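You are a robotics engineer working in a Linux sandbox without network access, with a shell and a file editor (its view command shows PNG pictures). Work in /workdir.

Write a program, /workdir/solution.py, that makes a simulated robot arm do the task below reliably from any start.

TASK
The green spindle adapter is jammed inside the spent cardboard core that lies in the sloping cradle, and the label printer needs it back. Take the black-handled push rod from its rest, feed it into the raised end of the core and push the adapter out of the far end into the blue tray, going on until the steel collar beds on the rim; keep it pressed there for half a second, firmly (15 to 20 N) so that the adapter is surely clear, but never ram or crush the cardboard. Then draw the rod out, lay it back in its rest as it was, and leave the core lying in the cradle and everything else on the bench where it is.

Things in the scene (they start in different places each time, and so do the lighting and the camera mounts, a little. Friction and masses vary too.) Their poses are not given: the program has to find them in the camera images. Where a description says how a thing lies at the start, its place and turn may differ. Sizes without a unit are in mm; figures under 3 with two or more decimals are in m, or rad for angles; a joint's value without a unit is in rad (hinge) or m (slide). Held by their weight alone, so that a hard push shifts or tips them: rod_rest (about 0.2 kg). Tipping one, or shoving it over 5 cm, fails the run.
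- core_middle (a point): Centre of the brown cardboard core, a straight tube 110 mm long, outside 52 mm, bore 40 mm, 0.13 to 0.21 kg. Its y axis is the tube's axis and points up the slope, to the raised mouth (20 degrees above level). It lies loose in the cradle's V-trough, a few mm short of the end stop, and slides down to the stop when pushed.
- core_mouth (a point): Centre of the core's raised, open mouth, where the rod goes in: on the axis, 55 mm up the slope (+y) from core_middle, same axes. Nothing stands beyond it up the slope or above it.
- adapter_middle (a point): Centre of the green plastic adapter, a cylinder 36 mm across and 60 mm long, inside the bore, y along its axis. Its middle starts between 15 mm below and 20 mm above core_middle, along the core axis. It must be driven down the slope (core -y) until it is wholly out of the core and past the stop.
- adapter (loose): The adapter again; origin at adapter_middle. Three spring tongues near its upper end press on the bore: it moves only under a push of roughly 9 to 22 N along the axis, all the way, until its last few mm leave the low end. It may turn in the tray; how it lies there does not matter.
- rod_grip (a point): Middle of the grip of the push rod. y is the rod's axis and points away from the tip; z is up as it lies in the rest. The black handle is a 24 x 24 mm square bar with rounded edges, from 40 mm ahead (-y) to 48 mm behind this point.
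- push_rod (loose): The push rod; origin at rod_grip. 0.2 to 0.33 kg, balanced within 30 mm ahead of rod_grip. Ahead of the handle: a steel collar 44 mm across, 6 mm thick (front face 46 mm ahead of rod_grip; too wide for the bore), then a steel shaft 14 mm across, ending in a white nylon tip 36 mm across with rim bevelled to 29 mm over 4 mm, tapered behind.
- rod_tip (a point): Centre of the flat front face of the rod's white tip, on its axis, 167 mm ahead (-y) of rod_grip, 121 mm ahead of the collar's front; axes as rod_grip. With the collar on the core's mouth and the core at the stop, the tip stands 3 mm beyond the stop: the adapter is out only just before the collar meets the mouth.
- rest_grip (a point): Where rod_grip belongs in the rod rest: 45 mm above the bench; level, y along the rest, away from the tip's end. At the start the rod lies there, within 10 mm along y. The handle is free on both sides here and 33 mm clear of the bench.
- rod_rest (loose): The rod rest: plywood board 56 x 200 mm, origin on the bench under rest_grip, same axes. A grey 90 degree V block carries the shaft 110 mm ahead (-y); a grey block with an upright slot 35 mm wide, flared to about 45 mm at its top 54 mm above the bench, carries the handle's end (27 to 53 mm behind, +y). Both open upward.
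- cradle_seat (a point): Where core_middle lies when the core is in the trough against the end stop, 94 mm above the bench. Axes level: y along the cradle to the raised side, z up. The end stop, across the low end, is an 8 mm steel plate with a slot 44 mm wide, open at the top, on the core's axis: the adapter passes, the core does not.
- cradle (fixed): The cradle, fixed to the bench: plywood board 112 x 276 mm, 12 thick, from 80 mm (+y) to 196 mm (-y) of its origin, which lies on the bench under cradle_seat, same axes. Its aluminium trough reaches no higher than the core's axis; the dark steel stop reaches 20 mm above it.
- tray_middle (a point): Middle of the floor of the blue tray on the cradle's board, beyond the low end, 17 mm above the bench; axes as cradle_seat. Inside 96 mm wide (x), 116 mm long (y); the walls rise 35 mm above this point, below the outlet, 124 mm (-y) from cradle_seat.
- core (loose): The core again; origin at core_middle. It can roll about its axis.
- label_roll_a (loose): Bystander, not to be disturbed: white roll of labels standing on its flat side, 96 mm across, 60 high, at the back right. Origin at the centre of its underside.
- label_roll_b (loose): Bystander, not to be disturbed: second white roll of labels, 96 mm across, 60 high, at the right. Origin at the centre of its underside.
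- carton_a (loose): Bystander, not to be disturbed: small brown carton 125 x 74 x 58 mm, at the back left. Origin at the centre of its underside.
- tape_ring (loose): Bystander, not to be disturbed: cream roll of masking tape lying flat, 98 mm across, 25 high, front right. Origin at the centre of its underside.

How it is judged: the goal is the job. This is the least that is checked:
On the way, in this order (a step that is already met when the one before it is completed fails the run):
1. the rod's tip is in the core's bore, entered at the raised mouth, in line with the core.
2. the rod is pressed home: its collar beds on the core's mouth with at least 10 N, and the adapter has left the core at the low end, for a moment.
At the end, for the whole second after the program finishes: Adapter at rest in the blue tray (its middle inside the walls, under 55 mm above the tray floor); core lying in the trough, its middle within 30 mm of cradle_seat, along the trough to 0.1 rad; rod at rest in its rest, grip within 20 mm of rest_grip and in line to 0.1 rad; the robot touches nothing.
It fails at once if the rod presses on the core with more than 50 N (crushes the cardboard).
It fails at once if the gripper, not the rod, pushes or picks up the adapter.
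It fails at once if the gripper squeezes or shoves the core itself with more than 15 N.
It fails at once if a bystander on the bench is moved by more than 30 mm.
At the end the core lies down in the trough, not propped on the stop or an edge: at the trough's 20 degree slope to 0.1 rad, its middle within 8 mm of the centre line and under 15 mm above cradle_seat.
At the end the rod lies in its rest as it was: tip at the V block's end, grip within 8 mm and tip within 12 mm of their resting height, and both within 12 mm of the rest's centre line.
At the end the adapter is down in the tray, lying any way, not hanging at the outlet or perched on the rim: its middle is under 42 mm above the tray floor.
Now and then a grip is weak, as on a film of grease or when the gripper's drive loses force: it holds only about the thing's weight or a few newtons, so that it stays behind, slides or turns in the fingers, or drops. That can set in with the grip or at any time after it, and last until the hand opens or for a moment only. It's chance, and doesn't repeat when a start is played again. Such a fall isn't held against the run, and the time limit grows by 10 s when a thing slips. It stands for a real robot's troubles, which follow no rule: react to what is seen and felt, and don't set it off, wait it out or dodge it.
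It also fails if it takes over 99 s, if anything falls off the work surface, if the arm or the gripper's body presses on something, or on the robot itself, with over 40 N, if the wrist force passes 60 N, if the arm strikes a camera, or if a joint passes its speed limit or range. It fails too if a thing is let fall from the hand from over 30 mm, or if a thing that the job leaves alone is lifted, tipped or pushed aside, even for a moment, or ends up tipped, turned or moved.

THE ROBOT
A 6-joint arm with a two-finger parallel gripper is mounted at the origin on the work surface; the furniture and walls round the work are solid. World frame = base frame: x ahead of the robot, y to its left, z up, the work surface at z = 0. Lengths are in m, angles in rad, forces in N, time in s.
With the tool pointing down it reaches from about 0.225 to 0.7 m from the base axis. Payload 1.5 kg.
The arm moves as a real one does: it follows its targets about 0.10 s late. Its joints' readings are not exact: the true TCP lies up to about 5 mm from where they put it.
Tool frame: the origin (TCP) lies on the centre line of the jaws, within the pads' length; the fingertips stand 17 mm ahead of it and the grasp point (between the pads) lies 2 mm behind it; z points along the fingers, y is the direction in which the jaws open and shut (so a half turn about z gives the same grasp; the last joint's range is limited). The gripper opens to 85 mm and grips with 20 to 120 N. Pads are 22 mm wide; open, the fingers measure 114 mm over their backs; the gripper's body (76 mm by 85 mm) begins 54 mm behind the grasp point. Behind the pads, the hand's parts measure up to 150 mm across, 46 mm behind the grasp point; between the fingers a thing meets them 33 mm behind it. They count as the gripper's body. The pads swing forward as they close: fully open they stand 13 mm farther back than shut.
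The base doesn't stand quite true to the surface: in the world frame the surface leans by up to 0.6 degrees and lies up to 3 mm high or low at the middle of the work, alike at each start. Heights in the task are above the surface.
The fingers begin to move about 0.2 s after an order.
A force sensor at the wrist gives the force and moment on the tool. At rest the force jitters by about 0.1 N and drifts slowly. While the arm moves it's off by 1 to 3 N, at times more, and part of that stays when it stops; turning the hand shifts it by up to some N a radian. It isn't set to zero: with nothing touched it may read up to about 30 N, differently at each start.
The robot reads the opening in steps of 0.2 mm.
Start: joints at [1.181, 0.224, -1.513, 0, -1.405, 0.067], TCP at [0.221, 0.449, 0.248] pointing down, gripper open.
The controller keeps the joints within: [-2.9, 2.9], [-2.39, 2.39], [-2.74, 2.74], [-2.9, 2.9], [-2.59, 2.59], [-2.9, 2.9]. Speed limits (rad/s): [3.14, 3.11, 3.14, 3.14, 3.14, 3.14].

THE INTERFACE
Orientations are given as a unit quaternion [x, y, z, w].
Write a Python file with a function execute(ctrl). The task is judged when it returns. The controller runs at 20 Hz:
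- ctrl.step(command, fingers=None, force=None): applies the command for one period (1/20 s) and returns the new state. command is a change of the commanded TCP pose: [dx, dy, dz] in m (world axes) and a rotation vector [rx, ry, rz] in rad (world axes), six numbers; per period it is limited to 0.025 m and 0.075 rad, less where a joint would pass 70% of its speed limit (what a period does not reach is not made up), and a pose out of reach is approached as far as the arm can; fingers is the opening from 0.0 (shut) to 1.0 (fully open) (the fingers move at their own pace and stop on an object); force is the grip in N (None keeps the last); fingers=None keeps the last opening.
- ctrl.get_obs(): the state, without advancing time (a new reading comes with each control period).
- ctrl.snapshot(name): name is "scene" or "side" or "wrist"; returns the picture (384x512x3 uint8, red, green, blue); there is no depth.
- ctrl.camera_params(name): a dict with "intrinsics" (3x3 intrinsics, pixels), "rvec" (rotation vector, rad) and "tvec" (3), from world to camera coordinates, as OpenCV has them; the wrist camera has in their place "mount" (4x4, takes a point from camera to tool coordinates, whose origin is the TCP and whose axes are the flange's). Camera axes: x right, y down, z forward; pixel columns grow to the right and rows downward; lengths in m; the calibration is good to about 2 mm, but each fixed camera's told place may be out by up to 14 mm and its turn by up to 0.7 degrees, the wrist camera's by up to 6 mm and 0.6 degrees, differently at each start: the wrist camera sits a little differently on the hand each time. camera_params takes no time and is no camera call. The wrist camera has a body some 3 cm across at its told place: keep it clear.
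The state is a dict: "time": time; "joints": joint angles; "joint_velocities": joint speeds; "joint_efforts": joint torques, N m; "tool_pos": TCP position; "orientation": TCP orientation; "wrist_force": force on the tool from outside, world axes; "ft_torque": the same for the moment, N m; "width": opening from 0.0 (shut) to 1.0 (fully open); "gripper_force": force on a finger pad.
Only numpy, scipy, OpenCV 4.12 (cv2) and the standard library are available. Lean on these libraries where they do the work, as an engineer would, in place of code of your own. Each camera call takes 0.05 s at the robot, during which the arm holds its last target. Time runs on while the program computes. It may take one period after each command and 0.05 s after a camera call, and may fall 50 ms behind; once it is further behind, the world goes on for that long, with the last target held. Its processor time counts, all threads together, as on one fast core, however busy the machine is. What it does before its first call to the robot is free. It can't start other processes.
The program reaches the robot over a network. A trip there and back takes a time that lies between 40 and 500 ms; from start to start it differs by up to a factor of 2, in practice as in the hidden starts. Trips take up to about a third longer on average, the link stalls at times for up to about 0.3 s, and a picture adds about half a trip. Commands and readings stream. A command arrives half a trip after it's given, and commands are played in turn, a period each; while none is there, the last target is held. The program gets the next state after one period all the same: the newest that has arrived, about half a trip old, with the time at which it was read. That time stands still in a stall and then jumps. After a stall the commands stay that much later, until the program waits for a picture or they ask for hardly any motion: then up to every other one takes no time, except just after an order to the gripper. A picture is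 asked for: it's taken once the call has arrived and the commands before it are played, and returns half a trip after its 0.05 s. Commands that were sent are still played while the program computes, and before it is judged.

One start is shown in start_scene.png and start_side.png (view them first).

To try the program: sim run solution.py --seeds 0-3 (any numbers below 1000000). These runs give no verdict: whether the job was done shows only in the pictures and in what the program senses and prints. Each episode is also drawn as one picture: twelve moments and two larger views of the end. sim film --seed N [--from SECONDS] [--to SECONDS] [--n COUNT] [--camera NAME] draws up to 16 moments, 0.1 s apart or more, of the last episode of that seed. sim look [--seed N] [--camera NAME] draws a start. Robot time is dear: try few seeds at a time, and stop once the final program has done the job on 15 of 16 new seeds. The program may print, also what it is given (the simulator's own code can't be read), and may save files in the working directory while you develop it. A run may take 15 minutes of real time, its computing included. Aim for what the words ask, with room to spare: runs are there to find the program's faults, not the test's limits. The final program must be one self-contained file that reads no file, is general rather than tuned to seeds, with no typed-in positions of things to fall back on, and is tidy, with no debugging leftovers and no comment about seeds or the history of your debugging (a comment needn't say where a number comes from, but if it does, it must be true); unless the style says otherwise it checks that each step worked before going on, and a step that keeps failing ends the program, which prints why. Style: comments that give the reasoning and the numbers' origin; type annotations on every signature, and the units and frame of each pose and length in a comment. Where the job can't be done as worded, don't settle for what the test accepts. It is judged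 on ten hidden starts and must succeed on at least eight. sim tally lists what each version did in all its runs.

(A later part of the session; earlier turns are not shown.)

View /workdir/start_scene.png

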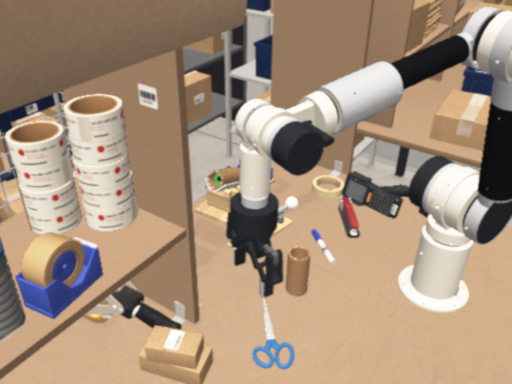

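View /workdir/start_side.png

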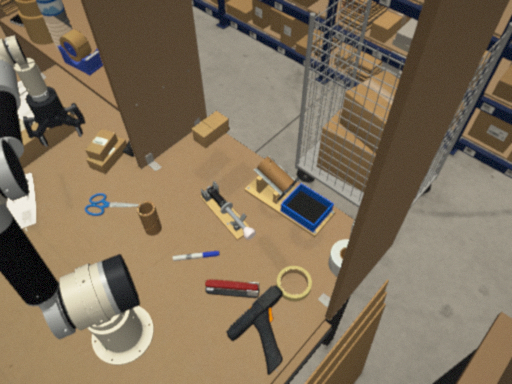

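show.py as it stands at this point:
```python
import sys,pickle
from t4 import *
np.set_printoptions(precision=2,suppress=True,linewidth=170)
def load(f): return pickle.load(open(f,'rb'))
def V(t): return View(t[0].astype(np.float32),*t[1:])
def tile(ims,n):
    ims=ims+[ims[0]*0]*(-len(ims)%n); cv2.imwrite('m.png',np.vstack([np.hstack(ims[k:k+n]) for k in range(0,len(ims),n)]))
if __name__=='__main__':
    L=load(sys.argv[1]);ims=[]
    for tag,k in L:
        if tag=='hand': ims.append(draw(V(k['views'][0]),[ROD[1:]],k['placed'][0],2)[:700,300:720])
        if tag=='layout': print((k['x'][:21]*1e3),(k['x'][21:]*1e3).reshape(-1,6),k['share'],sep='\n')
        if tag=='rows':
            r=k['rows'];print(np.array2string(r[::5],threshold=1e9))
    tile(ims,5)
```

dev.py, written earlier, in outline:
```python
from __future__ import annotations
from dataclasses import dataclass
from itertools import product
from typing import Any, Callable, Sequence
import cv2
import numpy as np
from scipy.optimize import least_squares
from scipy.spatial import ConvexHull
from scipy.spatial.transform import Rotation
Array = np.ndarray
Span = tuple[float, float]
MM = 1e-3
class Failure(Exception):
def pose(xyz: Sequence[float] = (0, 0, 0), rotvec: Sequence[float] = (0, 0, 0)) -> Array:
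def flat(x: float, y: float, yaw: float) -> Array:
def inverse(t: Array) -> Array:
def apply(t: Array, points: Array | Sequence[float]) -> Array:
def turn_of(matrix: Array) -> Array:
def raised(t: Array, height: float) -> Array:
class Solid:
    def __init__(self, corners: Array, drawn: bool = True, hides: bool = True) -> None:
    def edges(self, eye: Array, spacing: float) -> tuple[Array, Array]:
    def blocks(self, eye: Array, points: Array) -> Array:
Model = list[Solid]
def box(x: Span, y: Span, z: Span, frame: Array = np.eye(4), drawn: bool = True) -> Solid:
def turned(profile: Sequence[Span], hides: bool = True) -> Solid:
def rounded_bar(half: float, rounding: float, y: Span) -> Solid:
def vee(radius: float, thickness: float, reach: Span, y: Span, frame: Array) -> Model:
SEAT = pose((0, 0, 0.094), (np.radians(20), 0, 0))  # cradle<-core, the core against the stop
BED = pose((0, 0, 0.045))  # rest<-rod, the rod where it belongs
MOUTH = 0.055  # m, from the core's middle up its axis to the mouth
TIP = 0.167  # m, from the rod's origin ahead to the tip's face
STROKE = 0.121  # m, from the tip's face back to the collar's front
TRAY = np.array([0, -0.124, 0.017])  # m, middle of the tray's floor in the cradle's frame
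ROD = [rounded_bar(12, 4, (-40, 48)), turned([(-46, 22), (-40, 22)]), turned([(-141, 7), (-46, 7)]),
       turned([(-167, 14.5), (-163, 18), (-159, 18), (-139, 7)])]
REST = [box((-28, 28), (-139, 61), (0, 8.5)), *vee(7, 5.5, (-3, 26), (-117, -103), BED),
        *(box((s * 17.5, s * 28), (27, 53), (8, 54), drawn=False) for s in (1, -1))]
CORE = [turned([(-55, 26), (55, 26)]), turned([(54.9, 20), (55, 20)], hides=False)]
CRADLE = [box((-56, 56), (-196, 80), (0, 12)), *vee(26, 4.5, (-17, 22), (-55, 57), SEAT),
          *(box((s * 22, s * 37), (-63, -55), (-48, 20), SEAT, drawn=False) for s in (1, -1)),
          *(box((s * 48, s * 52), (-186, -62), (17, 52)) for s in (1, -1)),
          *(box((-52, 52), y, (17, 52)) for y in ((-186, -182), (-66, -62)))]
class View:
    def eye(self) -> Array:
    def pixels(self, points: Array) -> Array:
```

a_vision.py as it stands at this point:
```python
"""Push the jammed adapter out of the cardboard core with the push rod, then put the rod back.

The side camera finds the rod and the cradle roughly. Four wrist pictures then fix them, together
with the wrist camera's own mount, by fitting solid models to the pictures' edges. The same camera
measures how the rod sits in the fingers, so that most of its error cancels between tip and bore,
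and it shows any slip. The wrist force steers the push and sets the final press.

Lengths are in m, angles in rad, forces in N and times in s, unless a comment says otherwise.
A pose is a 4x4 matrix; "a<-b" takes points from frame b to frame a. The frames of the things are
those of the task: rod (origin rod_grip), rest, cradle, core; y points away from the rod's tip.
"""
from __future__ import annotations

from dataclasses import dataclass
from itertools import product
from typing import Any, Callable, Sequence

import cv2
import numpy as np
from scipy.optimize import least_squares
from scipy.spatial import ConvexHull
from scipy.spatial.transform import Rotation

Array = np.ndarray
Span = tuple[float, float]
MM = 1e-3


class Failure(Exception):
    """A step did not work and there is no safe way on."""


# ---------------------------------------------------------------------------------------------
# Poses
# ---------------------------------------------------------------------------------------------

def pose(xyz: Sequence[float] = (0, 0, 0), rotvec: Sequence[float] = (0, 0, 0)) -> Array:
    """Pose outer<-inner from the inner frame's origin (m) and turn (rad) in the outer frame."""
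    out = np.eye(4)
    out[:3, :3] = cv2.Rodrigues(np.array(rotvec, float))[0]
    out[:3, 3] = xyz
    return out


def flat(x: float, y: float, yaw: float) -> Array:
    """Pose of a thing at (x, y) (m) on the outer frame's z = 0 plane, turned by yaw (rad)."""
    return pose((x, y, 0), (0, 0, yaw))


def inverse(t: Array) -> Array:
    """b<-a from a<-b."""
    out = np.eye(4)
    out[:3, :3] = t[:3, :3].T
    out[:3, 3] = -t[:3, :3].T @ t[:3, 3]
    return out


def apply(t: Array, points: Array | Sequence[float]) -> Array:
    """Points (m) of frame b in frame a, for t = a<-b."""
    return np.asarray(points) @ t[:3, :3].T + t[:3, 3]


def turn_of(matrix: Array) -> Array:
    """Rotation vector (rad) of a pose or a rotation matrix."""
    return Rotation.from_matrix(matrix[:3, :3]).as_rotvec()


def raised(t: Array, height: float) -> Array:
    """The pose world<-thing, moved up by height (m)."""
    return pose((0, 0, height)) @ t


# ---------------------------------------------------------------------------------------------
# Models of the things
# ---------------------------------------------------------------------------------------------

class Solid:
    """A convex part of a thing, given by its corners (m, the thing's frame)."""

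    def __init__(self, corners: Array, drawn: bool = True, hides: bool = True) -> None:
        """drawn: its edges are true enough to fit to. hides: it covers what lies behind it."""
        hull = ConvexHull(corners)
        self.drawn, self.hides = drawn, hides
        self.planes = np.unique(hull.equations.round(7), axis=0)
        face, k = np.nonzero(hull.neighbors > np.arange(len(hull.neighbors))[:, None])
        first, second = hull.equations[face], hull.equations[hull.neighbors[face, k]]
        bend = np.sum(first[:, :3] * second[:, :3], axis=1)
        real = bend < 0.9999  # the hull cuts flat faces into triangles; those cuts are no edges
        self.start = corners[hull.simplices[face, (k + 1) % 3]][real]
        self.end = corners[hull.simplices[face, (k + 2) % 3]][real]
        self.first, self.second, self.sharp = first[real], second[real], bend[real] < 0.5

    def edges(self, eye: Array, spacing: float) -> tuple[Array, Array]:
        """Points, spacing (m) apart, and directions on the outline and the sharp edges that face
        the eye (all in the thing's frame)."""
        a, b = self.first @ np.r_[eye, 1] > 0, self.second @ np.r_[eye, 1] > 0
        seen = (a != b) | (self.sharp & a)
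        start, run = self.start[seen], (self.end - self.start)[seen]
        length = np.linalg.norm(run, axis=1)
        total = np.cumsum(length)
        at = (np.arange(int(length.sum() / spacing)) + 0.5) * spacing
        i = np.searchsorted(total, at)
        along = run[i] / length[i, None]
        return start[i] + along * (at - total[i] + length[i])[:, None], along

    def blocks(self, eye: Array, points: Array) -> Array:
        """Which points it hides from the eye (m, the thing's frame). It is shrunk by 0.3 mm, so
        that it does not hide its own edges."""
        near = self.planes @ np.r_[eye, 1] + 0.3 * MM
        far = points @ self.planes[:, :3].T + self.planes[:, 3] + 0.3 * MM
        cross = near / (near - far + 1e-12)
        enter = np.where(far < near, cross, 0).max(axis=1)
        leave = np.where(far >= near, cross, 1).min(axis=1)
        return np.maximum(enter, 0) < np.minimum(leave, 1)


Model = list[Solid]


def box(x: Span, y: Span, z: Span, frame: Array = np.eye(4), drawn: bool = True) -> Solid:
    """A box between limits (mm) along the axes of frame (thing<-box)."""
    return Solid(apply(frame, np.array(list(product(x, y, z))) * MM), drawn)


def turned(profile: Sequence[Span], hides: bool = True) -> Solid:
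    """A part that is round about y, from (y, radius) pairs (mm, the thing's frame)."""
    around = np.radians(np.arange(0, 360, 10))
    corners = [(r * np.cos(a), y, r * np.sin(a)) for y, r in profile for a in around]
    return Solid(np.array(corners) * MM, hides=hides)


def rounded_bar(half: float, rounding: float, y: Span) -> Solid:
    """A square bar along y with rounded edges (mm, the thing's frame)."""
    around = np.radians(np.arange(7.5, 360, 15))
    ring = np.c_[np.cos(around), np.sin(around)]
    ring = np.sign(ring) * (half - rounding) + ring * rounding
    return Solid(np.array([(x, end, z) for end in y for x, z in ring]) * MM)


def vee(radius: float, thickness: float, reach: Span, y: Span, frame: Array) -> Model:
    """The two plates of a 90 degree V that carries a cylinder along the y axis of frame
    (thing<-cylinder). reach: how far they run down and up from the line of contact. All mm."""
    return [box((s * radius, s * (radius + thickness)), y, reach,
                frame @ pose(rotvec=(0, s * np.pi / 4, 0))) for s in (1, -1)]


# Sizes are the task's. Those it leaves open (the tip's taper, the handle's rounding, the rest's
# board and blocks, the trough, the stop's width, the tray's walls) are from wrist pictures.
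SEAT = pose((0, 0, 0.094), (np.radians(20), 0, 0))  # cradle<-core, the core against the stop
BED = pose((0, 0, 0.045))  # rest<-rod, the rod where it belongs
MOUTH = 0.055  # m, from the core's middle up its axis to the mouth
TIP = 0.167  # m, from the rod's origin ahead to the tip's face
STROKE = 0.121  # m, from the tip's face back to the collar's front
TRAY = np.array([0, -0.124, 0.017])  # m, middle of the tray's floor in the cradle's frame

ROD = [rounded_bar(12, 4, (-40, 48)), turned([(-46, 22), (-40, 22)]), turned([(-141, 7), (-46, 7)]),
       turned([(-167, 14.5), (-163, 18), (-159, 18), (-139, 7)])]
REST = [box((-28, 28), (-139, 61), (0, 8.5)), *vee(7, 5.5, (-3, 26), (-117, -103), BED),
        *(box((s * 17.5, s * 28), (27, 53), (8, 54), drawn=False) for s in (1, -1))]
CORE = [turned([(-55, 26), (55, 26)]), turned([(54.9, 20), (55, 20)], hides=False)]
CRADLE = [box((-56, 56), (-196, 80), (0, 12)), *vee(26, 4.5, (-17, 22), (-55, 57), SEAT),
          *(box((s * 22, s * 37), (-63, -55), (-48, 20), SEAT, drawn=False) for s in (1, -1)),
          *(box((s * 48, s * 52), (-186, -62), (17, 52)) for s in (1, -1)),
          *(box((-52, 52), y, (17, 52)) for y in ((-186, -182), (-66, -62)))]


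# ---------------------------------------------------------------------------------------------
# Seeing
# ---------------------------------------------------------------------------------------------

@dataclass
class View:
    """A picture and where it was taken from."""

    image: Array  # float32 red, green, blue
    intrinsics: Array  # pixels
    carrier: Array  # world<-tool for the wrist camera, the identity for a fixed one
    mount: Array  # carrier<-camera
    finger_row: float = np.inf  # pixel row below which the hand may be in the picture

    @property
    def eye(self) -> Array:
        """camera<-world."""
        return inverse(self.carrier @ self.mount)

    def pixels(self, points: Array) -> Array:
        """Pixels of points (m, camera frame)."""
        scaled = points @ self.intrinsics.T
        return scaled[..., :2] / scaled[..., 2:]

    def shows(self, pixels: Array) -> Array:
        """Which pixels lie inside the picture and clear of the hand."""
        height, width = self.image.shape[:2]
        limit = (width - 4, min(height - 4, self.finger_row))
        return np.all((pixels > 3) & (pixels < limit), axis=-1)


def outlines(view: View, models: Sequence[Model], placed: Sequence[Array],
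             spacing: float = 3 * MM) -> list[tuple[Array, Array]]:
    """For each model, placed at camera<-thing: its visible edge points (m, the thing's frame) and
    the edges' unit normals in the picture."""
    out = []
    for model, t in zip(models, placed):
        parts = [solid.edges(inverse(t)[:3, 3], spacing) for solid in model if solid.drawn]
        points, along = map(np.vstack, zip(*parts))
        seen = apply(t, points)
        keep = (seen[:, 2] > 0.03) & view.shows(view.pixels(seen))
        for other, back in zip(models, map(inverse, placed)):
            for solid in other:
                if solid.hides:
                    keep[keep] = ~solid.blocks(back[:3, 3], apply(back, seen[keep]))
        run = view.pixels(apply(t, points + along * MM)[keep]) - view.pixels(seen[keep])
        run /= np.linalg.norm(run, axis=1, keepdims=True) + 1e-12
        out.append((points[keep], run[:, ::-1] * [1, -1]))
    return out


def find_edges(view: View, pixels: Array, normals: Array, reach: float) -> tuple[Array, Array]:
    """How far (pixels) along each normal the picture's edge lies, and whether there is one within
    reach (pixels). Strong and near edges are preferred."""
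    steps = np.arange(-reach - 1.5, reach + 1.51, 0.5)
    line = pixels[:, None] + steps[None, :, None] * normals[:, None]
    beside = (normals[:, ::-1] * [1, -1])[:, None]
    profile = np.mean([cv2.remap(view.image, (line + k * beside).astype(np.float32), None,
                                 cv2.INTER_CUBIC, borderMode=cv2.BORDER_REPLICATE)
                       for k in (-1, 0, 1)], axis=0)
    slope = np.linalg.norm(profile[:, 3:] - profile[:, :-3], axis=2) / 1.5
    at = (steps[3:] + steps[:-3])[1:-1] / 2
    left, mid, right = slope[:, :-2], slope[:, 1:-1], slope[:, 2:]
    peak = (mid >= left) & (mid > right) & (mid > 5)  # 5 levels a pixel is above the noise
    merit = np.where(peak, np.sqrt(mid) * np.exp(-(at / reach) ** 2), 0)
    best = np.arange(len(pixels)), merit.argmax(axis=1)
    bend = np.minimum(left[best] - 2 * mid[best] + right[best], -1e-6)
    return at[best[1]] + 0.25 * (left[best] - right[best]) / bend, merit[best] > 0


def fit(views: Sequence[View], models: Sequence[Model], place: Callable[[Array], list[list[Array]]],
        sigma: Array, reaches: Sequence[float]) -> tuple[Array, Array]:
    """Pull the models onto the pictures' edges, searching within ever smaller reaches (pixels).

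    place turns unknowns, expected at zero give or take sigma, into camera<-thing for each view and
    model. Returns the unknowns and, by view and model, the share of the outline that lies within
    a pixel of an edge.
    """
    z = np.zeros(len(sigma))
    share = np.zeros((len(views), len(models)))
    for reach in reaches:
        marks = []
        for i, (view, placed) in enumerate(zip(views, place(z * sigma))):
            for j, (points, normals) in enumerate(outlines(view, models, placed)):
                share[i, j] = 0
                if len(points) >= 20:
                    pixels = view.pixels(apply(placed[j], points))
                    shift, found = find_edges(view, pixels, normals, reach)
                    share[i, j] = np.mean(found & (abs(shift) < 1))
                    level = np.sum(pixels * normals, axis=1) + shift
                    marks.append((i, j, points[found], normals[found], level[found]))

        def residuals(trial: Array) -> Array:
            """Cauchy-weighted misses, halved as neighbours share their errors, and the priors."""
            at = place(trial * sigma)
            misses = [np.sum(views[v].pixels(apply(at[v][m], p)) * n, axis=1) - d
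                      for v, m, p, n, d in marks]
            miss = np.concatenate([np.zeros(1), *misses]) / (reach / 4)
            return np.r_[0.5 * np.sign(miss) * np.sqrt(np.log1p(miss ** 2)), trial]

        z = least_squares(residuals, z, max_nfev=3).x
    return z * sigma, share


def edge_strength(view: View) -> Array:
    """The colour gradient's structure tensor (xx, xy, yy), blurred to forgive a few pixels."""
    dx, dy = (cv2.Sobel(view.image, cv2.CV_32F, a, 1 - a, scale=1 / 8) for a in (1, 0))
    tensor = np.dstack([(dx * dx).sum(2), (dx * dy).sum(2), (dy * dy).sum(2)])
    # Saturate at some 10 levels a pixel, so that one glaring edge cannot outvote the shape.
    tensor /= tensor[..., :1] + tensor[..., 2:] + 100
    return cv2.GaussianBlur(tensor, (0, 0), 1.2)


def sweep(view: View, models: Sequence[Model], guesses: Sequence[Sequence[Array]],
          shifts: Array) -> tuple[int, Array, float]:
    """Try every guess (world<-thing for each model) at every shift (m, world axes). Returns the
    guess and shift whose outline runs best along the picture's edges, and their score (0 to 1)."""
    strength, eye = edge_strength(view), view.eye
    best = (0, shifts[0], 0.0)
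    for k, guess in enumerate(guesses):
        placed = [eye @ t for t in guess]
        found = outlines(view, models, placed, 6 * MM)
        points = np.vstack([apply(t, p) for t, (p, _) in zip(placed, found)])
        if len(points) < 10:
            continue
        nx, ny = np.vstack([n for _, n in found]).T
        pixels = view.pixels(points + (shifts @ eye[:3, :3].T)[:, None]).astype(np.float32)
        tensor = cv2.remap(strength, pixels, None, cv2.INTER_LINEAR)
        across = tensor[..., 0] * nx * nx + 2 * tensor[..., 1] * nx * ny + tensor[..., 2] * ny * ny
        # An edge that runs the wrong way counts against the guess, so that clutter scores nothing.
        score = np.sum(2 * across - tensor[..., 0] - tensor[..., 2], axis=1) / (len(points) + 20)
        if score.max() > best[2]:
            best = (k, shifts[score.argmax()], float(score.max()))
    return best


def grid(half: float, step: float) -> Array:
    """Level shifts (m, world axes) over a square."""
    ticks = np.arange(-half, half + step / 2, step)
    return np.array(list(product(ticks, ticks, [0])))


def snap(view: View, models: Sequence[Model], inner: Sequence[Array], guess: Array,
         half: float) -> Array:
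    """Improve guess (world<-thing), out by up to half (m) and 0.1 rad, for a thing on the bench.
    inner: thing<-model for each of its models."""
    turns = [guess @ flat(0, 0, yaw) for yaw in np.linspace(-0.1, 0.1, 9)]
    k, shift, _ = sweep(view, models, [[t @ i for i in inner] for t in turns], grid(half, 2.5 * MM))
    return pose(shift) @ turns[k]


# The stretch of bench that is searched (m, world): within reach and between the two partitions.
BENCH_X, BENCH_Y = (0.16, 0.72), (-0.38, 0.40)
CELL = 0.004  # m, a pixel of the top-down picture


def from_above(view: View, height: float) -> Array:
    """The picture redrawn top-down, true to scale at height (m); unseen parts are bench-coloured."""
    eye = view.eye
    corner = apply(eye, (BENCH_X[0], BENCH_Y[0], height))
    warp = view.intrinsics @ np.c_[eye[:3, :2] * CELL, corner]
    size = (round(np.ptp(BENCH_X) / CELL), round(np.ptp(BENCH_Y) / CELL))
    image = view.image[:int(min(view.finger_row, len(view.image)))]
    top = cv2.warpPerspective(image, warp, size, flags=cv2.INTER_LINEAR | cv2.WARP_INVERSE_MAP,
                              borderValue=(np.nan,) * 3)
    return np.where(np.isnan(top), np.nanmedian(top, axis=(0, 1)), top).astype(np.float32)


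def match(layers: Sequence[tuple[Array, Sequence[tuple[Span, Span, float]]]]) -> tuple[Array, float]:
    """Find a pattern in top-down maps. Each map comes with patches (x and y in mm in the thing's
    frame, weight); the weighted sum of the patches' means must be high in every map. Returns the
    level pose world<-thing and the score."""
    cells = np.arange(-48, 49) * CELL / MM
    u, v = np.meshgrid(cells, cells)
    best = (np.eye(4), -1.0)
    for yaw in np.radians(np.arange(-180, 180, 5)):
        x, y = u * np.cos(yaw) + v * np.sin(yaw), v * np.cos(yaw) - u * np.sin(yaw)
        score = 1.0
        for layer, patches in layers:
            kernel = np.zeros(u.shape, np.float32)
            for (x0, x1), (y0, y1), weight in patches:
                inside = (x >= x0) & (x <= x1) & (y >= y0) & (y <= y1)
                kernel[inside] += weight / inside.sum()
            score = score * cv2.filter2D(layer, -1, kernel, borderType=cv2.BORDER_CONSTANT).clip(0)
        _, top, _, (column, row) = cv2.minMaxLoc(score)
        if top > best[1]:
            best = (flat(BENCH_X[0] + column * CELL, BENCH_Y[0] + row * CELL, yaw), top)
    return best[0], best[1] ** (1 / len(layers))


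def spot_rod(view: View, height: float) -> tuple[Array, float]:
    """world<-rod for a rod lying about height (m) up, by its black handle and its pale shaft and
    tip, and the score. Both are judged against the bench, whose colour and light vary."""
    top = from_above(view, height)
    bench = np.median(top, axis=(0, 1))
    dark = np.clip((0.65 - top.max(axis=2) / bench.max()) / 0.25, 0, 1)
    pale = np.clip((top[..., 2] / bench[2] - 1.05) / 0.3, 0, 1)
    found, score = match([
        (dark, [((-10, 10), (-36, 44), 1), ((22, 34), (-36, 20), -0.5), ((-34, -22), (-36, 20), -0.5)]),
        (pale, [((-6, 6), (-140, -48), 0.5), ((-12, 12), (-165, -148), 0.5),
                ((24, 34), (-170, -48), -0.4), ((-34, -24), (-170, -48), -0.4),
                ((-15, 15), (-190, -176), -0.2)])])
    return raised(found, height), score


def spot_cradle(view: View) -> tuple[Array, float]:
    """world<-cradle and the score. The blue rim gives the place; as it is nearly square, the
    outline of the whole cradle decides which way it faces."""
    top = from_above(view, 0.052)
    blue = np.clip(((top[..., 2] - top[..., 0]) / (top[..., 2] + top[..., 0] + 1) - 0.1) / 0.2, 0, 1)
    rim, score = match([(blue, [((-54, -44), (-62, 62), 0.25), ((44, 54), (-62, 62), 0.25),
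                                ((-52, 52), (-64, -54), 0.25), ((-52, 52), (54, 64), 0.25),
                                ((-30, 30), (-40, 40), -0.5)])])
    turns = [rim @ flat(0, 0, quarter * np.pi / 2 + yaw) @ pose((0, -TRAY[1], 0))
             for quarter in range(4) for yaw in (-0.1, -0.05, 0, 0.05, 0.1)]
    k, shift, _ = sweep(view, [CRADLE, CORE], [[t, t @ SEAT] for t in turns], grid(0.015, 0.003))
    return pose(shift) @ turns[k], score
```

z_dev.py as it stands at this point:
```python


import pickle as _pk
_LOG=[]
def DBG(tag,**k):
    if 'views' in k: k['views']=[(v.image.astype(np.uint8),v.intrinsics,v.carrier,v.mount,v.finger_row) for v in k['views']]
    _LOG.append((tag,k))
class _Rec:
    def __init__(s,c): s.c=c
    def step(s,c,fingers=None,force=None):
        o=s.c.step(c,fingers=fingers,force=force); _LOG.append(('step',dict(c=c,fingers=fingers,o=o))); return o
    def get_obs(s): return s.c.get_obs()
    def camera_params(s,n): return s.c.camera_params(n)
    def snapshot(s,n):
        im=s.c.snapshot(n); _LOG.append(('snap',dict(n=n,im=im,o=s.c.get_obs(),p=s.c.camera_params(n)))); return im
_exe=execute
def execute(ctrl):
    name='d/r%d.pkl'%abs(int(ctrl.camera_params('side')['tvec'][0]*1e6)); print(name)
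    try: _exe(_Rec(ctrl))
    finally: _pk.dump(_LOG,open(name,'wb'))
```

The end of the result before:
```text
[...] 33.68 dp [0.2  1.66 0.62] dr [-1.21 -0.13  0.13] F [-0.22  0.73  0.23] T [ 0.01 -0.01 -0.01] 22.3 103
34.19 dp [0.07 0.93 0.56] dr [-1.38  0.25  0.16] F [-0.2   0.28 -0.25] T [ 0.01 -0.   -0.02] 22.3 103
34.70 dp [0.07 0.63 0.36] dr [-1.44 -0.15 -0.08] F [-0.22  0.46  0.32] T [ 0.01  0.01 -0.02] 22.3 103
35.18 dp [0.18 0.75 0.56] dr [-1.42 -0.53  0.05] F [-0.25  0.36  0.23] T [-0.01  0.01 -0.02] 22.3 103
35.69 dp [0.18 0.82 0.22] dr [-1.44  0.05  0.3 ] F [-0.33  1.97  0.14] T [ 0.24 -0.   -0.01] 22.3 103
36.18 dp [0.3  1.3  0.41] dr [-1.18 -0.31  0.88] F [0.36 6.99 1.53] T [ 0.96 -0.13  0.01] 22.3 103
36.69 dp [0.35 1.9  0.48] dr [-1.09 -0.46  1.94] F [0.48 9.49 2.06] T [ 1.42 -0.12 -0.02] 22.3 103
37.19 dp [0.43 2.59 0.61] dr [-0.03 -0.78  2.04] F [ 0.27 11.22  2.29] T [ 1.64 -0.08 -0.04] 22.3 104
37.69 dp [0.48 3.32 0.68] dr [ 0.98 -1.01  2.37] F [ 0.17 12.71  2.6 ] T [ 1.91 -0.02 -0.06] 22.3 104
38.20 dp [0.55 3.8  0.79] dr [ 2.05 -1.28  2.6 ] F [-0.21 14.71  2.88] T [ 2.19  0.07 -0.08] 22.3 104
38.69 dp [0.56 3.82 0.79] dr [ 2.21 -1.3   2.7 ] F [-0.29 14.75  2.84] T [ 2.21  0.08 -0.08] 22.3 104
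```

```bash
cd /workdir; cat > b2_find.py <<'E'


def align_rod(view: View, guess: Array, half: float) -> Array:
    """A pose world<-rod, within half (m) of guess, that covers a fallen rod in this one picture.
    It may lie on the bench or lean on something, so heights and slopes are tried too."""
    camera = (view.carrier @ view.mount)[:3, 3]
    middle = apply(guess, (0, -0.06, 0))
    yaw = np.arctan2(guess[1, 0], guess[0, 0])
    guesses = []
    for height, slope, turn in product((0.025, 0.05, 0.08), (-0.4, -0.15, 0, 0.15, 0.4),
                                       np.linspace(-0.12, 0.12, 7)):
        on_ray = camera + (middle - camera) * (camera[2] - height) / (camera[2] - middle[2])
        guesses.append(pose(on_ray, (0, 0, yaw + turn)) @ pose(rotvec=(slope, 0, 0)) @ pose((0, 0.06, 0)))
    k, shift, _ = sweep(view, [ROD], [[g] for g in guesses], grid(half, 2.5 * MM))
    return pose(shift) @ guesses[k]


def triangulate_rod(views: Sequence[View], rods: Sequence[Array]) -> Array:
    """world<-rod, from poses that each look right in their own view but lack depth."""
    ends = []
    for end in ((0, 0, 0), (0, -TIP, 0)):
        pixels = [v.pixels(apply(v.eye @ rod, end)) for v, rod in zip(views, rods)]
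        point = cv2.triangulatePoints(*[v.intrinsics @ v.eye[:3] for v in views], *pixels)[:, 0]
        ends.append(point[:3] / point[3])
    x, y, z = (ends[0] - ends[1]) / np.linalg.norm(ends[0] - ends[1])
    return pose(ends[0], (0, 0, np.arctan2(-x, y))) @ pose(rotvec=(np.arcsin(z), 0, 0))


def see_held_rod(view: View, expected: Array, core: Array | None) -> tuple[Array, float]:
    """tool<-rod as the wrist picture has it, and the share of its outline matched. Between flat
    pads the rod can only slide in their plane and turn about the jaw axis, so that is searched,
    starting from expected (tool<-rod). core: world<-core if the rod is in its bore."""
    view.finger_row = 300  # the shut fingers flank the handle and leave the collar in sight
    models = [ROD[1:]] + ([] if core is None else [CORE[:1]])  # black handle on black hand: no use
    others = [] if core is None else [core]
    slopes = np.arange(-0.8, 0.81, 0.05) if core is None else np.arange(-0.2, 0.21, 0.05)
    guesses = [view.carrier @ pose(rotvec=(0, slope, 0)) @ expected for slope in slopes]
    slides = np.array(list(product(np.arange(-20, 56), [0], np.arange(-6, 27, 2)))) * MM
    k, shift, _ = sweep(view, models, [[g, *others] for g in guesses],
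                        slides @ view.carrier[:3, :3].T, movers=1)
    guess = view.eye @ pose(shift) @ guesses[k]

    def place(x: Array) -> list[list[Array]]:
        """camera<-thing for the rod and the core."""
        return [[guess @ pose(x[:3], (x[3], 0, x[4])), *(view.eye @ t @ pose(x[5:]) for t in others)]]

    sigma = np.array([2 * MM, 5 * MM, 5 * MM, 0.05, 0.01, MM, 3 * MM, MM])
    x, share = fit([view], models, place, sigma, (4, 3, 2, 1.5))
    DBG('hand', views=[view], placed=place(x), expected=expected, core=core)
    return view.mount @ place(x)[0][0], float(share[0, 0])
E
python3 - <<'E'
s=open('a_vision.py').read()
s=s.replace('''          shifts: Array) -> tuple[int, Array, float]:
    """Try every guess (world<-thing for each model) at every shift (m, world axes). Returns the
    guess and shift whose outline runs best along the picture's edges, and their score (0 to 1)."""''','''          shifts: Array, movers: int | None = None) -> tuple[int, Array, float]:
    """Try every guess (world<-thing for each model) at every shift (m, world axes). Returns the
    guess and shift whose outline runs best along the picture's edges, and their score (0 to 1).
    If movers is given, only that many models count; the others just hide them."""''')
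s=s.replace("found = outlines(view, models, placed, 6 * MM)","found = outlines(view, models, placed, 6 * MM)[:movers]")
open('a_vision.py','w').write(s)
E
cat > d_job.py <<'E'


# ---------------------------------------------------------------------------------------------
# The job
# ---------------------------------------------------------------------------------------------

# rod<-tool. The grip is 15 mm ahead of rod_grip, in the middle of where the rod may balance; the
# camera is on the tip's side, where it sees collar and shaft. The grasp point is 2 mm behind the TCP.
GRASP = hand_down(0, -0.015, -0.002, -np.pi / 2)
OPENING = 0.58  # 49 mm: 12 mm clear on each side of the handle, yet slim beside the cradle
GRIP, LIGHT_GRIP = 100.0, 20.0  # N
STANDOFF = -0.015  # m, depth of the tip (negative: short of the mouth) before and after the push
PRESS = 17.5  # N, the middle of the 15 to 20 N asked for
JAM = 32.0  # N: well over the adapter's 22 N, with room to stop short of the 50 N that crush
WALL_Y = 0.385  # m, world: the face of the partition on the left, from the side camera's picture
DEADLINE = 99.0  # s


class Slipped(Exception):
    """The rod is in the fingers, but not fit to go on with: it has to be laid down and retaken."""


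class Dropped(Exception):
    """The rod is no longer in the fingers."""


class Job:
    """The task's steps, and what is known so far."""

    def __init__(self, ctrl: Any) -> None:
        self.arm = Arm(ctrl)
        self.cradle = self.rest = self.rod = np.eye(4)  # world<-thing; the rod where it last lay
        self.home = np.eye(4)  # rest<-rod, as the rod was found
        self.held = np.eye(4)  # tool<-rod
        self.bias = np.eye(4)  # turns a one-picture measure of the held rod into the true pose
        self.in_rest = True
        self.pressed = False
        self.jams = 0
        self.depth = 0.0  # m, commanded, of the tip past the mouth of the core at its stop
        self.aside = np.zeros(3)  # m, core axes: how far the rod has given way to the bore
        self.tare = np.zeros(3)  # N, world axes: the wrist's reading with the rod held free

    def say(self, text: str) -> None:
        """Print progress, with the robot's time."""
        print(f"{self.arm.obs['time']:5.1f} s  {text}")

    # ----- finding things -----

    def survey(self) -> None:
        """Find rod, rest and cradle, and calibrate the wrist camera on them."""
        arm = self.arm
        side = arm.look("side")
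        rod, rod_score = spot_rod(side, BED[2, 3])
        cradle, cradle_score = spot_cradle(side)
        if min(rod_score, cradle_score) < 0.3:
            raise Failure(f"the side camera shows no clear rod ({rod_score:.2f}) or tray ({cradle_score:.2f})")
        rest = rod @ inverse(BED)
        # The hand starts behind the partition's edge: draw it in to 0.35 m from the base first.
        x, y, z = arm.target[:3, 3]
        bearing = np.arctan2(y, x) - 0.35
        arm.move(hand_down(0.35 * np.cos(bearing), 0.35 * np.sin(bearing), z, bearing - 0.25),
                 rest @ hand_down(0.01, -0.06, 0.23, 0))
        views = [arm.look()]
        # The side camera's 14 mm and 0.7 degrees come to 35 mm at the bench.
        rest = snap(views[0], [REST, ROD], [np.eye(4), BED], rest, 0.035)
        arm.move(cradle @ hand_down(-0.01, 0.07, 0.215, 0))
        views.append(arm.look())
        cradle = snap(views[1], [CRADLE, CORE], [np.eye(4), SEAT], cradle, 0.035)
        # The last two pictures are taken with the hand turned as it will be for push and grasp.
        arm.move(cradle @ SEAT @ hand_down(0, 0.085, 0.085, -np.pi / 2))
        views.append(arm.look())
        views.append(self.look_over(rest @ BED))
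        layout = solve_layout(views, cradle, rest)
        self.cradle, self.rest, self.rod, arm.mount = layout.cradle, layout.rest, layout.rod, layout.mount
        self.home = inverse(self.rest) @ self.rod
        self.say(f"rod at {self.rod[:3, 3].round(3)}, cradle at {self.cradle[:3, 3].round(3)}")

    def look_over(self, rod: Array) -> View:
        """Picture of a whole rod (world<-rod) from above, the hand turned as for the grasp."""
        x, y, z = apply(rod, (0, -0.055, 0))
        goal = hand_down(x, y, z + 0.135, np.arctan2(rod[1, 0], rod[0, 0]) - np.pi / 2)
        self.arm.step(self.arm.target, OPENING)
        self.arm.move(goal)
        return self.arm.look()

    def check_rest(self) -> bool:
        """Look at the rest, note where it now stands, and tell whether the rod lies well in it."""
        view = self.look_over(self.rest @ BED)
        rest = snap(view, [REST], [np.eye(4)], self.rest, 0.02)
        along = np.outer(np.arange(-30, 31, 2) * MM, rest[:3, 1])
        _, shift, _ = sweep(view, [ROD], [[rest @ BED]], along)
        bed = inverse(rest) @ pose(shift) @ rest @ BED

        def place(x: Array) -> list[list[Array]]:
            """camera<-rest and camera<-rod; the V keeps the shaft, the handle has play."""
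            at = view.eye @ rest @ flat(*x[:3])
            return [[at, at @ bed @ flat(0, x[3] - 0.11, x[4]) @ pose((0, 0.11, 0))]]

        x, share = fit([view], [REST, ROD], place, np.array([5 * MM, 5 * MM, 0.05, 5 * MM, 0.03]),
                       (8, 5, 3, 2, 1.5))
        rest, rod = (inverse(view.eye) @ t for t in place(x)[0])
        DBG('rest', views=[view], placed=place(x))
        if share[0, 0] > 0.5:
            self.rest = rest
        # Set free in height and slope, a rod that is perched on a block would leave its bed.
        free, free_share = fit_rod([view], ROD, rod, (3 * MM, 3 * MM, 0.01, 0.1, 1e-4, 0.03), (5, 3, 2))
        ends = np.array([(0, 0, 0), (0, -TIP, 0)])
        off = np.abs(apply(inverse(rod) @ free, ends) - ends).max()
        self.in_rest = min(share.min(), free_share) > 0.55 and off < 6 * MM
        self.say(f"rest check: matched {share[0].round(2)}, rod {off / MM:.1f} mm off its bed, "
                 f"{(inverse(self.rest) @ rod)[1, 3] / MM:.1f} mm along it")
        if self.in_rest:
            self.rod = rod
        return self.in_rest

    def find_fallen_rod(self) -> None:
        """Find the rod anywhere on the bench: roughly from the side, then in two wrist pictures."""
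        arm = self.arm
        x, y, _ = arm.target[:3, 3]
        arm.step(arm.target, OPENING)
        arm.move(raised(arm.target, 0.24 - arm.target[2, 3]), hand_down(x, min(y, 0.2), 0.26, -np.pi / 2))
        for _ in range(2):
            arm.settle()
            rod, _ = spot_rod(arm.look("side"), 0.03)
            x, y, _ = apply(rod, (0, -0.06, 0))
            arm.move(hand_down(np.clip(x + 0.02, 0.3, 0.62), np.clip(y, -0.2, 0.22), 0.25, 0))
            views = [arm.look()]
            rod, score = spot_rod(views[0], 0.03)
            if score < 0.25:
                continue
            rods = [align_rod(views[0], rod, 0.015)]
            views.append(self.look_over(raised(rods[0], 0.06 - rods[0][2, 3])))
            rods.append(align_rod(views[1], rods[0], 0.025))
            rod, share = fit_rod(views, ROD, triangulate_rod(views, rods),
                                 (5 * MM, 5 * MM, 0.01, 0.1, 1e-4, 0.05), (8, 5, 3, 2, 1.5))
            DBG('fallen', views=views, placed=[[v.eye @ rod] for v in views])
            self.say(f"fallen rod at {rod[:3, 3].round(3)}, outline matched {share:.2f}")
            if share > 0.45:
                self.rod, self.in_rest = rod, False
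                return
        raise Failure("the rod is lost: the cameras cannot find it")

    # ----- holding the rod -----

    def empty(self) -> bool:
        """Whether the fingers have shut past the 24 mm handle."""
        return self.arm.gap < 0.017

    def carry(self, *goals: Array, speed: float = 0.18) -> None:
        """Move the held rod through goals (world<-tool), minding loss of it and collisions."""
        start = self.arm.force

        def trouble() -> bool:
            """The sensor is off by a few N while the arm moves; 15 N is a contact."""
            return self.empty() or np.linalg.norm(self.arm.force - start) > 15

        if not self.arm.move(*goals, speed=speed, stop=trouble):
            if self.empty():
                raise Dropped
            self.arm.move(raised(self.arm.tool, 0.01))
            raise Slipped("the rod met something on its way")

    def has_slipped(self, in_bore: bool = False) -> bool:
        """Look at the rod in the fingers; if it has moved there, take note of its new pose."""
        view = self.arm.look()
        if self.empty():
            raise Dropped
        seen, share = see_held_rod(view, self.held, self.cradle @ SEAT if in_bore else None)
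        change = inverse(self.held) @ seen @ self.bias
        ends = np.array([(0, -0.04, 0), (0, -TIP, 0)])
        at_collar, at_tip = apply(change, ends) - ends
        DBG('slip', text=f"{self.arm.obs['time']:.1f} collar {(at_collar*1e3).round(1)} tip {(at_tip*1e3).round(1)} share {share:.2f} grip {self.arm.obs['gripper_force']:.0f} gap {self.arm.gap*1e3:.1f}")
        if share < 0.4:
            self.say("the rod in the fingers is hard to make out")
            return not in_bore
        # One picture gives the collar to about 2 mm and the tip, which is out of sight, to about
        # 3 mm. In the bore too little of the shaft shows to tell where the tip is.
        if np.linalg.norm(at_collar) < 3.5 * MM and (in_bore or np.linalg.norm(at_tip) < 4.5 * MM):
            return False
        self.say(f"the rod has slipped: collar by {(at_collar / MM).round()} mm, tip by {(at_tip / MM).round()} mm")
        self.held = seen @ self.bias
        return True

    def upright(self, tool: Array) -> Array:
        """world<-tool, turned about the jaw axis until it leans by 0.6 rad at most and the wrist
        (0.3 m up the tool, its housing 0.12 m to the left) keeps off the partition."""
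        lean = np.arcsin(tool[2, 0])  # positive: the camera's side is up, the wrist leans back
        room = (WALL_Y - 0.02 - 0.12 - tool[1, 3]) / 0.3
        allowed = np.clip(lean, -0.6, np.arcsin(np.clip(room, 0, 0.5)))
        return tool @ pose(rotvec=(0, allowed - lean, 0))

    def pick_up(self) -> None:
        """Grasp the rod where it lies and lift it clear, making sure that it comes along."""
        arm = self.arm
        grasp = self.upright(self.rod @ GRASP)
        # On the bare bench the handle lies too low for the fingertips, 17 mm ahead of the TCP.
        floor = (inverse(self.rest) @ grasp)[2, 3]
        grasp = raised(grasp, max(0.0, 0.023 - floor))
        arm.move(grasp @ pose((0, 0, -0.05)))
        start = arm.force
        if not arm.move(grasp, speed=0.05, stop=lambda: np.linalg.norm(arm.force - start) > 10):
            arm.move(raised(arm.tool, MM))
            if np.linalg.norm(arm.target[:3, 3] - grasp[:3, 3]) > 0.012:
                arm.move(raised(arm.target, 0.05))
                self.say("the fingers met something on their way down")
                raise Dropped
        # The pads swing forward as they squeeze, so full force waits until the rod is rising.
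        arm.fingers(0.0, LIGHT_GRIP)
        view = arm.look()
        if self.empty():
            raise Dropped
        self.held = inverse(view.carrier) @ self.rod
        seen, share = see_held_rod(view, self.held, None)
        DBG('slip', text=f"ref: {((inverse(self.held) @ seen)[:3,3]*1e3).round(1)} {turn_of(inverse(self.held) @ seen).round(3)} share {share:.2f}")
        # The picture has the sideways pose best, now that the pads have centred the rod; height
        # and slope are better known from the survey, and the picture's error in them is noted.
        off = inverse(self.held) @ seen
        if share < 0.4 or np.linalg.norm(off[:3, 3]) > 0.012:
            raise Dropped
        self.held = self.held @ flat(off[0, 3], off[1, 3], turn_of(off)[2])
        self.bias = inverse(seen) @ self.held
        arm.step(arm.target, force=GRIP)
        # A first look while the rod is still between its blocks, where a slip does no harm.
        self.carry(raised(arm.target, 0.015))
        if self.has_slipped():
            raise Slipped("the rod did not come up with the hand")
        self.say("rod in hand")

    def clear_of_things(self) -> Array:
        """world<-tool straight above the present target, high enough to move sideways: from the
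        rest, the collar must pass the 54 mm block; from elsewhere, the 138 mm top of the core."""
        height = self.rest[2, 3] + (0.11 if self.in_rest else 0.185)
        return raised(self.arm.target, max(0.0, height - self.arm.target[2, 3]))

    def lay_down(self) -> None:
        """Lay the held rod in its rest, and let go."""
        arm = self.arm
        bed = self.rest @ self.home

        def goal() -> Array:
            """world<-tool that leaves the rod half a millimetre above its bed."""
            return self.upright(raised(bed, 0.5 * MM) @ inverse(self.held))

        def hover() -> Array:
            """world<-tool above that, with a drooping tip or handle still clear of the blocks."""
            ends = apply(goal() @ self.held, [(0, -TIP, 0), (0, 0.048, 0)])
            return raised(goal(), 0.06 + max(0.0, bed[2, 3] - ends[:, 2].min()))

        if np.linalg.norm(arm.target[:2, 3] - goal()[:2, 3]) > 0.02:
            if abs((inverse(self.cradle) @ arm.target)[0, 3]) < 0.02 and self.depth < 0:
                self.carry(self.gate(), hover())
            else:
                high = self.clear_of_things()
                self.carry(high, raised(hover(), max(0.0, high[2, 3] - hover()[2, 3])), hover())
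            if self.has_slipped():
                self.carry(hover())
        if hover()[2, 3] - goal()[2, 3] > 0.065:
            # The hand cannot lean far enough to level the rod: let the blocks turn it instead.
            arm.step(arm.target, force=LIGHT_GRIP)
        start = arm.force
        near = raised(goal(), 0.008)
        legs = [near, goal()] if arm.target[2, 3] > near[2, 3] else [goal()]
        arm.move(*legs, speed=0.05, stop=lambda: self.empty() or np.linalg.norm(arm.force - start) > 12)
        arm.settle()
        if self.empty():
            raise Dropped
        if arm.tool[2, 3] - goal()[2, 3] > 0.022:
            raise Failure("the rod will not go down into its rest, and is too high to let go")
        arm.fingers(OPENING)
        arm.move(raised(arm.target, 0.05))
        self.say("rod laid down")

    # ----- the push -----

    def on_axis(self, depth: float, aside: Sequence[float] = (0, 0, 0)) -> Array:
        """world<-tool that has the rod along the core's axis, its tip depth (m) past the mouth,
        and shifted by aside (m, core axes)."""
        return self.cradle @ SEAT @ pose(np.add(aside, (0, MOUTH + TIP - depth, 0))) @ inverse(self.held)

    def gate(self) -> Array:
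        """world<-tool beside the standoff, on the rest's side. Going by way of it keeps the rod
        low, and yet clear of the core when the rest stands alongside the cradle."""
        side = (inverse(self.cradle) @ self.rest)[0, 3]
        return self.upright(self.on_axis(STANDOFF, (np.sign(side) * max(0.8 * abs(side), 0.09), 0, 0)))

    def reached(self) -> float:
        """Depth (m) of the tip by the arm's readings; under load it trails the commanded one."""
        return MOUTH - apply(inverse(self.cradle @ SEAT) @ self.arm.tool @ self.held, (0, -TIP, 0))[1]

    def load(self) -> Array:
        """Force on the rod (N, core axes); y is positive when it pushes."""
        return (self.cradle @ SEAT)[:3, :3].T @ (self.arm.force - self.tare)

    def advance(self, speed: float) -> None:
        """One period along the axis at speed (m/s, positive inward), giving way to side loads."""
        side = self.load() * [1, 0, 1]
        # 1.5 N is left to the sensor's error. The bore's 2 mm of play keeps this slow loop calm.
        excess = np.clip(side - np.clip(side, -1.5, 1.5), -3, 3)
        self.aside = np.clip(self.aside + excess * MM * PERIOD, -7 * MM, 7 * MM)
        self.depth += speed * PERIOD
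        before = self.arm.obs["time"]
        self.arm.step(self.on_axis(self.depth, self.aside))
        for _ in range(20):  # do not push on blind while the link stalls
            if self.arm.obs["time"] > before:
                break
            self.arm.hold(1)
        DBG('row', r=np.r_[self.arm.obs['time'], self.depth*1e3, self.reached()*1e3, self.aside[::2]*1e3, self.load(), self.arm.obs['gripper_force']])
        if self.empty():
            raise Dropped

    def feed(self, depth: float, speed: float) -> bool:
        """Push until the tip has reached depth (m), at speed (m/s). False if it jams."""
        while self.reached() < depth:
            if self.load()[1] > JAM or self.depth - self.reached() > 0.025:
                return False
            self.advance(speed)
        return True

    def check_in_bore(self) -> bool:
        """Look for a slip with the rod in the bore, and keep the hand's place if there is one."""
        if not self.has_slipped(in_bore=True):
            return False
        self.depth = MOUTH - apply(inverse(self.cradle @ SEAT) @ self.arm.target @ self.held, (0, -TIP, 0))[1]
        # The rod cannot have turned far in the bore; following a doubtful slope would bind it.
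        nominal = inverse(GRASP)
        self.held = np.block([[nominal[:3, :3], self.held[:3, 3:]], [self.held[3:]]])
        self.arm.move(self.on_axis(self.depth, self.aside), speed=0.02)
        return True

    def press(self) -> None:
        """Bed the collar and keep 15 to 20 N on it for half a second."""
        since = None
        forces: list[float] = []
        start = self.arm.obs["time"]
        while since is None or self.arm.obs["time"] - since < 0.6:
            force = self.load()[1]
            if self.arm.obs["time"] - start > 15 or self.reached() > STROKE + 0.03:
                raise Failure(f"the collar does not bed ({force:.0f} N)")
            if abs(force - PRESS) > 1.5:
                since, forces = None, []
            elif since is None:
                since = self.arm.obs["time"]
            forces.append(force)
            # The arm yields about 3 N a mm, so this closes in with a time constant near 1 s:
            # slow enough for the link's delay not to cause overshoot.
            self.advance(np.clip(0.3 * (PRESS - force), -3, 3) * MM)
        self.say(f"collar bedded at {self.reached() / MM:.1f} mm: {min(forces):.1f} to {max(forces):.1f} N "
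                 f"for 0.6 s; gave way by {(self.aside[::2] / MM).round(1)} mm")

    def bed_collar(self) -> bool:
        """From anywhere in the bore, push the rod home and press it there. False if it jams."""
        for _ in range(3):
            # The adapter resists as hard as the final press, so force alone cannot tell the two
            # apart. It comes free 11 mm before the collar beds; only past that does force count.
            if not (self.feed(0.1, 12 * MM) and self.feed(STROKE - 0.007, 4 * MM)):
                return False
            self.press()
            if not self.check_in_bore():
                break
        else:
            raise Failure("the rod keeps slipping under the press")
        # A weak grip lets the rod slide until the collar, 40 mm ahead of its origin, meets the
        # 22 mm pads. Clamped there between pads and core, it can safely be gripped afresh.
        if -apply(inverse(self.held), (0, 0, 0))[1] > 0.026 and self.slid:
            self.say("renewing the grip")
            self.arm.fingers(0.39)
            self.arm.fingers(0.0, GRIP)
        self.slid = False
        return True

    def withdraw(self) -> None:
        """Draw the rod out to the standoff, in stages shorter than the handle left behind the
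        pads: if it stays behind, that is seen while it can still be pushed home and regripped."""
        for attempt in range(3):
            for stage in (0.09, 0.05, STANDOFF):
                while self.depth > stage:
                    if self.load()[1] < -15:
                        raise Failure("the rod is stuck in the core")
                    # Slowly until the tip's taper is back in the bore's low end.
                    self.advance(-0.02 if self.depth > 0.1 else -0.04)
                if stage > 0 and attempt < 2 and self.check_in_bore() and self.pressed:
                    self.slid = True
                    self.bed_collar()
                    break
            else:
                return

    def adapter_in_tray(self) -> bool:
        """Whether the side camera shows the green adapter, with its middle down in the tray."""
        view = self.arm.look("side")
        # The side camera's own error is taken out by matching the cradle in its picture.
        cradle = snap(view, [CRADLE], [np.eye(4)], self.cradle, 0.035)
        red, green, blue = view.image.transpose(2, 0, 1)
        rows, columns = np.nonzero((green > 1.3 * red + 8) & (green > 1.2 * blue))
        # Where the green pixels' rays cross the height of a lying adapter's middle.
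        camera = inverse(cradle) @ view.mount
        rays = np.c_[columns, rows, np.ones(len(rows))] @ np.linalg.inv(view.intrinsics).T @ camera[:3, :3].T
        spots = camera[:3, 3] + rays * ((TRAY[2] + 0.018 - camera[2, 3]) / rays[:, 2:]) - TRAY
        spots = spots[np.linalg.norm(spots, axis=1) < 0.16]
        DBG('slip', text=f"green {len(spots)} at {np.median(spots,axis=0).round(3)}")
        return len(spots) > 30 and bool(np.all(abs(np.median(spots, axis=0)[:2]) < (0.048, 0.058)))

    def push_out(self) -> None:
        """Take the held rod to the core, push the adapter out and draw the rod back."""
        arm = self.arm
        # The tip's height is what is known least well: after a jam, aim 4 mm lower, then higher.
        self.aside = np.array([0, 0, (0, -4, 4)[self.jams]]) * MM
        self.depth, self.slid = STANDOFF, False
        standoff = self.on_axis(STANDOFF, self.aside)
        self.carry(self.clear_of_things(), self.gate() if self.in_rest else raised(standoff, 0.06), standoff)
        if self.has_slipped():
            raise Slipped("the rod moved in the fingers on its way to the core")
        self.tare = arm.hold(6)
        entered = self.feed(-0.005, 15 * MM) and self.feed(0.012, 6 * MM) and self.feed(0.085, 12 * MM)
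        if entered:
            self.slid = self.check_in_bore()
            self.pressed = self.bed_collar()
        if self.pressed and not self.adapter_in_tray():
            self.say("the adapter is not seen in the tray")
        self.withdraw()
        if not self.pressed:
            self.jams += 1
            self.say("the rod jammed in the core")

    # ----- the whole -----

    def run(self) -> None:
        """Do the job. After a slip the rod goes back to its rest to be gripped afresh, and after
        a drop it is looked for; the work then goes on from where it stood."""
        self.survey()
        for _ in range(5):
            try:
                try:
                    self.pick_up()
                    if not self.pressed:
                        self.push_out()
                except Slipped as why:
                    self.say(str(why))
                self.lay_down()
            except (Dropped, Slipped):
                self.say("the rod is not in the fingers")
                self.arm.fingers(OPENING)
                self.arm.move(raised(self.arm.target, 0.05))
            self.depth = 0.0
            if not self.check_rest():
                self.find_fallen_rod()
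            elif self.pressed and abs((inverse(self.rest) @ self.rod)[1, 3]) < 0.014:
                self.say("done")
                return
            if self.jams == 3:
                raise Failure("the rod will not go through the core")
        raise Failure("the rod keeps slipping")


def execute(ctrl: Any) -> None:
    """Entry point."""
    try:
        Job(ctrl).run()
    except Failure as why:
        print(f"stopped: {why}")
E
sed -i 's|^    _LOG.append((tag,k))|    _LOG.append((tag,k))\n    if tag=="slip": print("      #",k["text"])|' z_dev.py
cat > mk.sh <<'E'
cat a_vision.py b_survey.py b2_find.py c_arm.py d_job.py > body.py
cat body.py z_dev.py > dev.py
grep -v "^ *DBG(" body.py > solution.py
E
sh mk.sh; cat > t5.py <<'E'
from show import *
import dev,time
L=load(sys.argv[1])
for tag,k in L:
    if tag=='hand':
        v=dev.View(k['views'][0][0].astype(np.float32),*k['views'][0][1:]);t=time.process_time()
        s,sh=dev.see_held_rod(v,inverse(dev.GRASP),None);d=dev.GRASP@s
        print(d[:3,3]*1e3,turn_of(d)*1e3,sh,time.process_time()-t)
E
OMP_NUM_THREADS=1 python3 t5.py d/r344075.pkl
```

```text
[ 0.73  0.2  -0.91] [17.3  -0.   -5.14] 0.9016393442622951 0.22642696099999993
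[ 0.14  0.16 -1.16] [18.89  0.    0.07] 0.8934426229508197 0.17481510700000003
[ 0.01 -0.1  -0.45] [20.77  0.    0.53] 0.9016393442622951 0.17600902800000007
[ 0.06  0.69 -3.04] [10.49  0.   -2.48] 0.9105691056910569 0.18875373100000004
[  0.6   16.86 -22.84] [192.85  -0.27   2.71] 0.22077922077922077 0.20727807200000004
[ 0.03  0.79 -3.38] [21.   -0.   -0.93] 0.9024390243902439 0.19876474099999997
[ 0.17 -0.11 -0.36] [35.65  0.01 -0.33] 0.9016393442622951 0.1920699680000002
[ 0.41  0.37 -2.09] [27.59  0.   -1.92] 0.9024390243902439 0.18132341900000015
[-0.16 -0.27 -1.7 ] [50.19 -0.04  1.51] 0.959349593495935 0.17542836900000003
```

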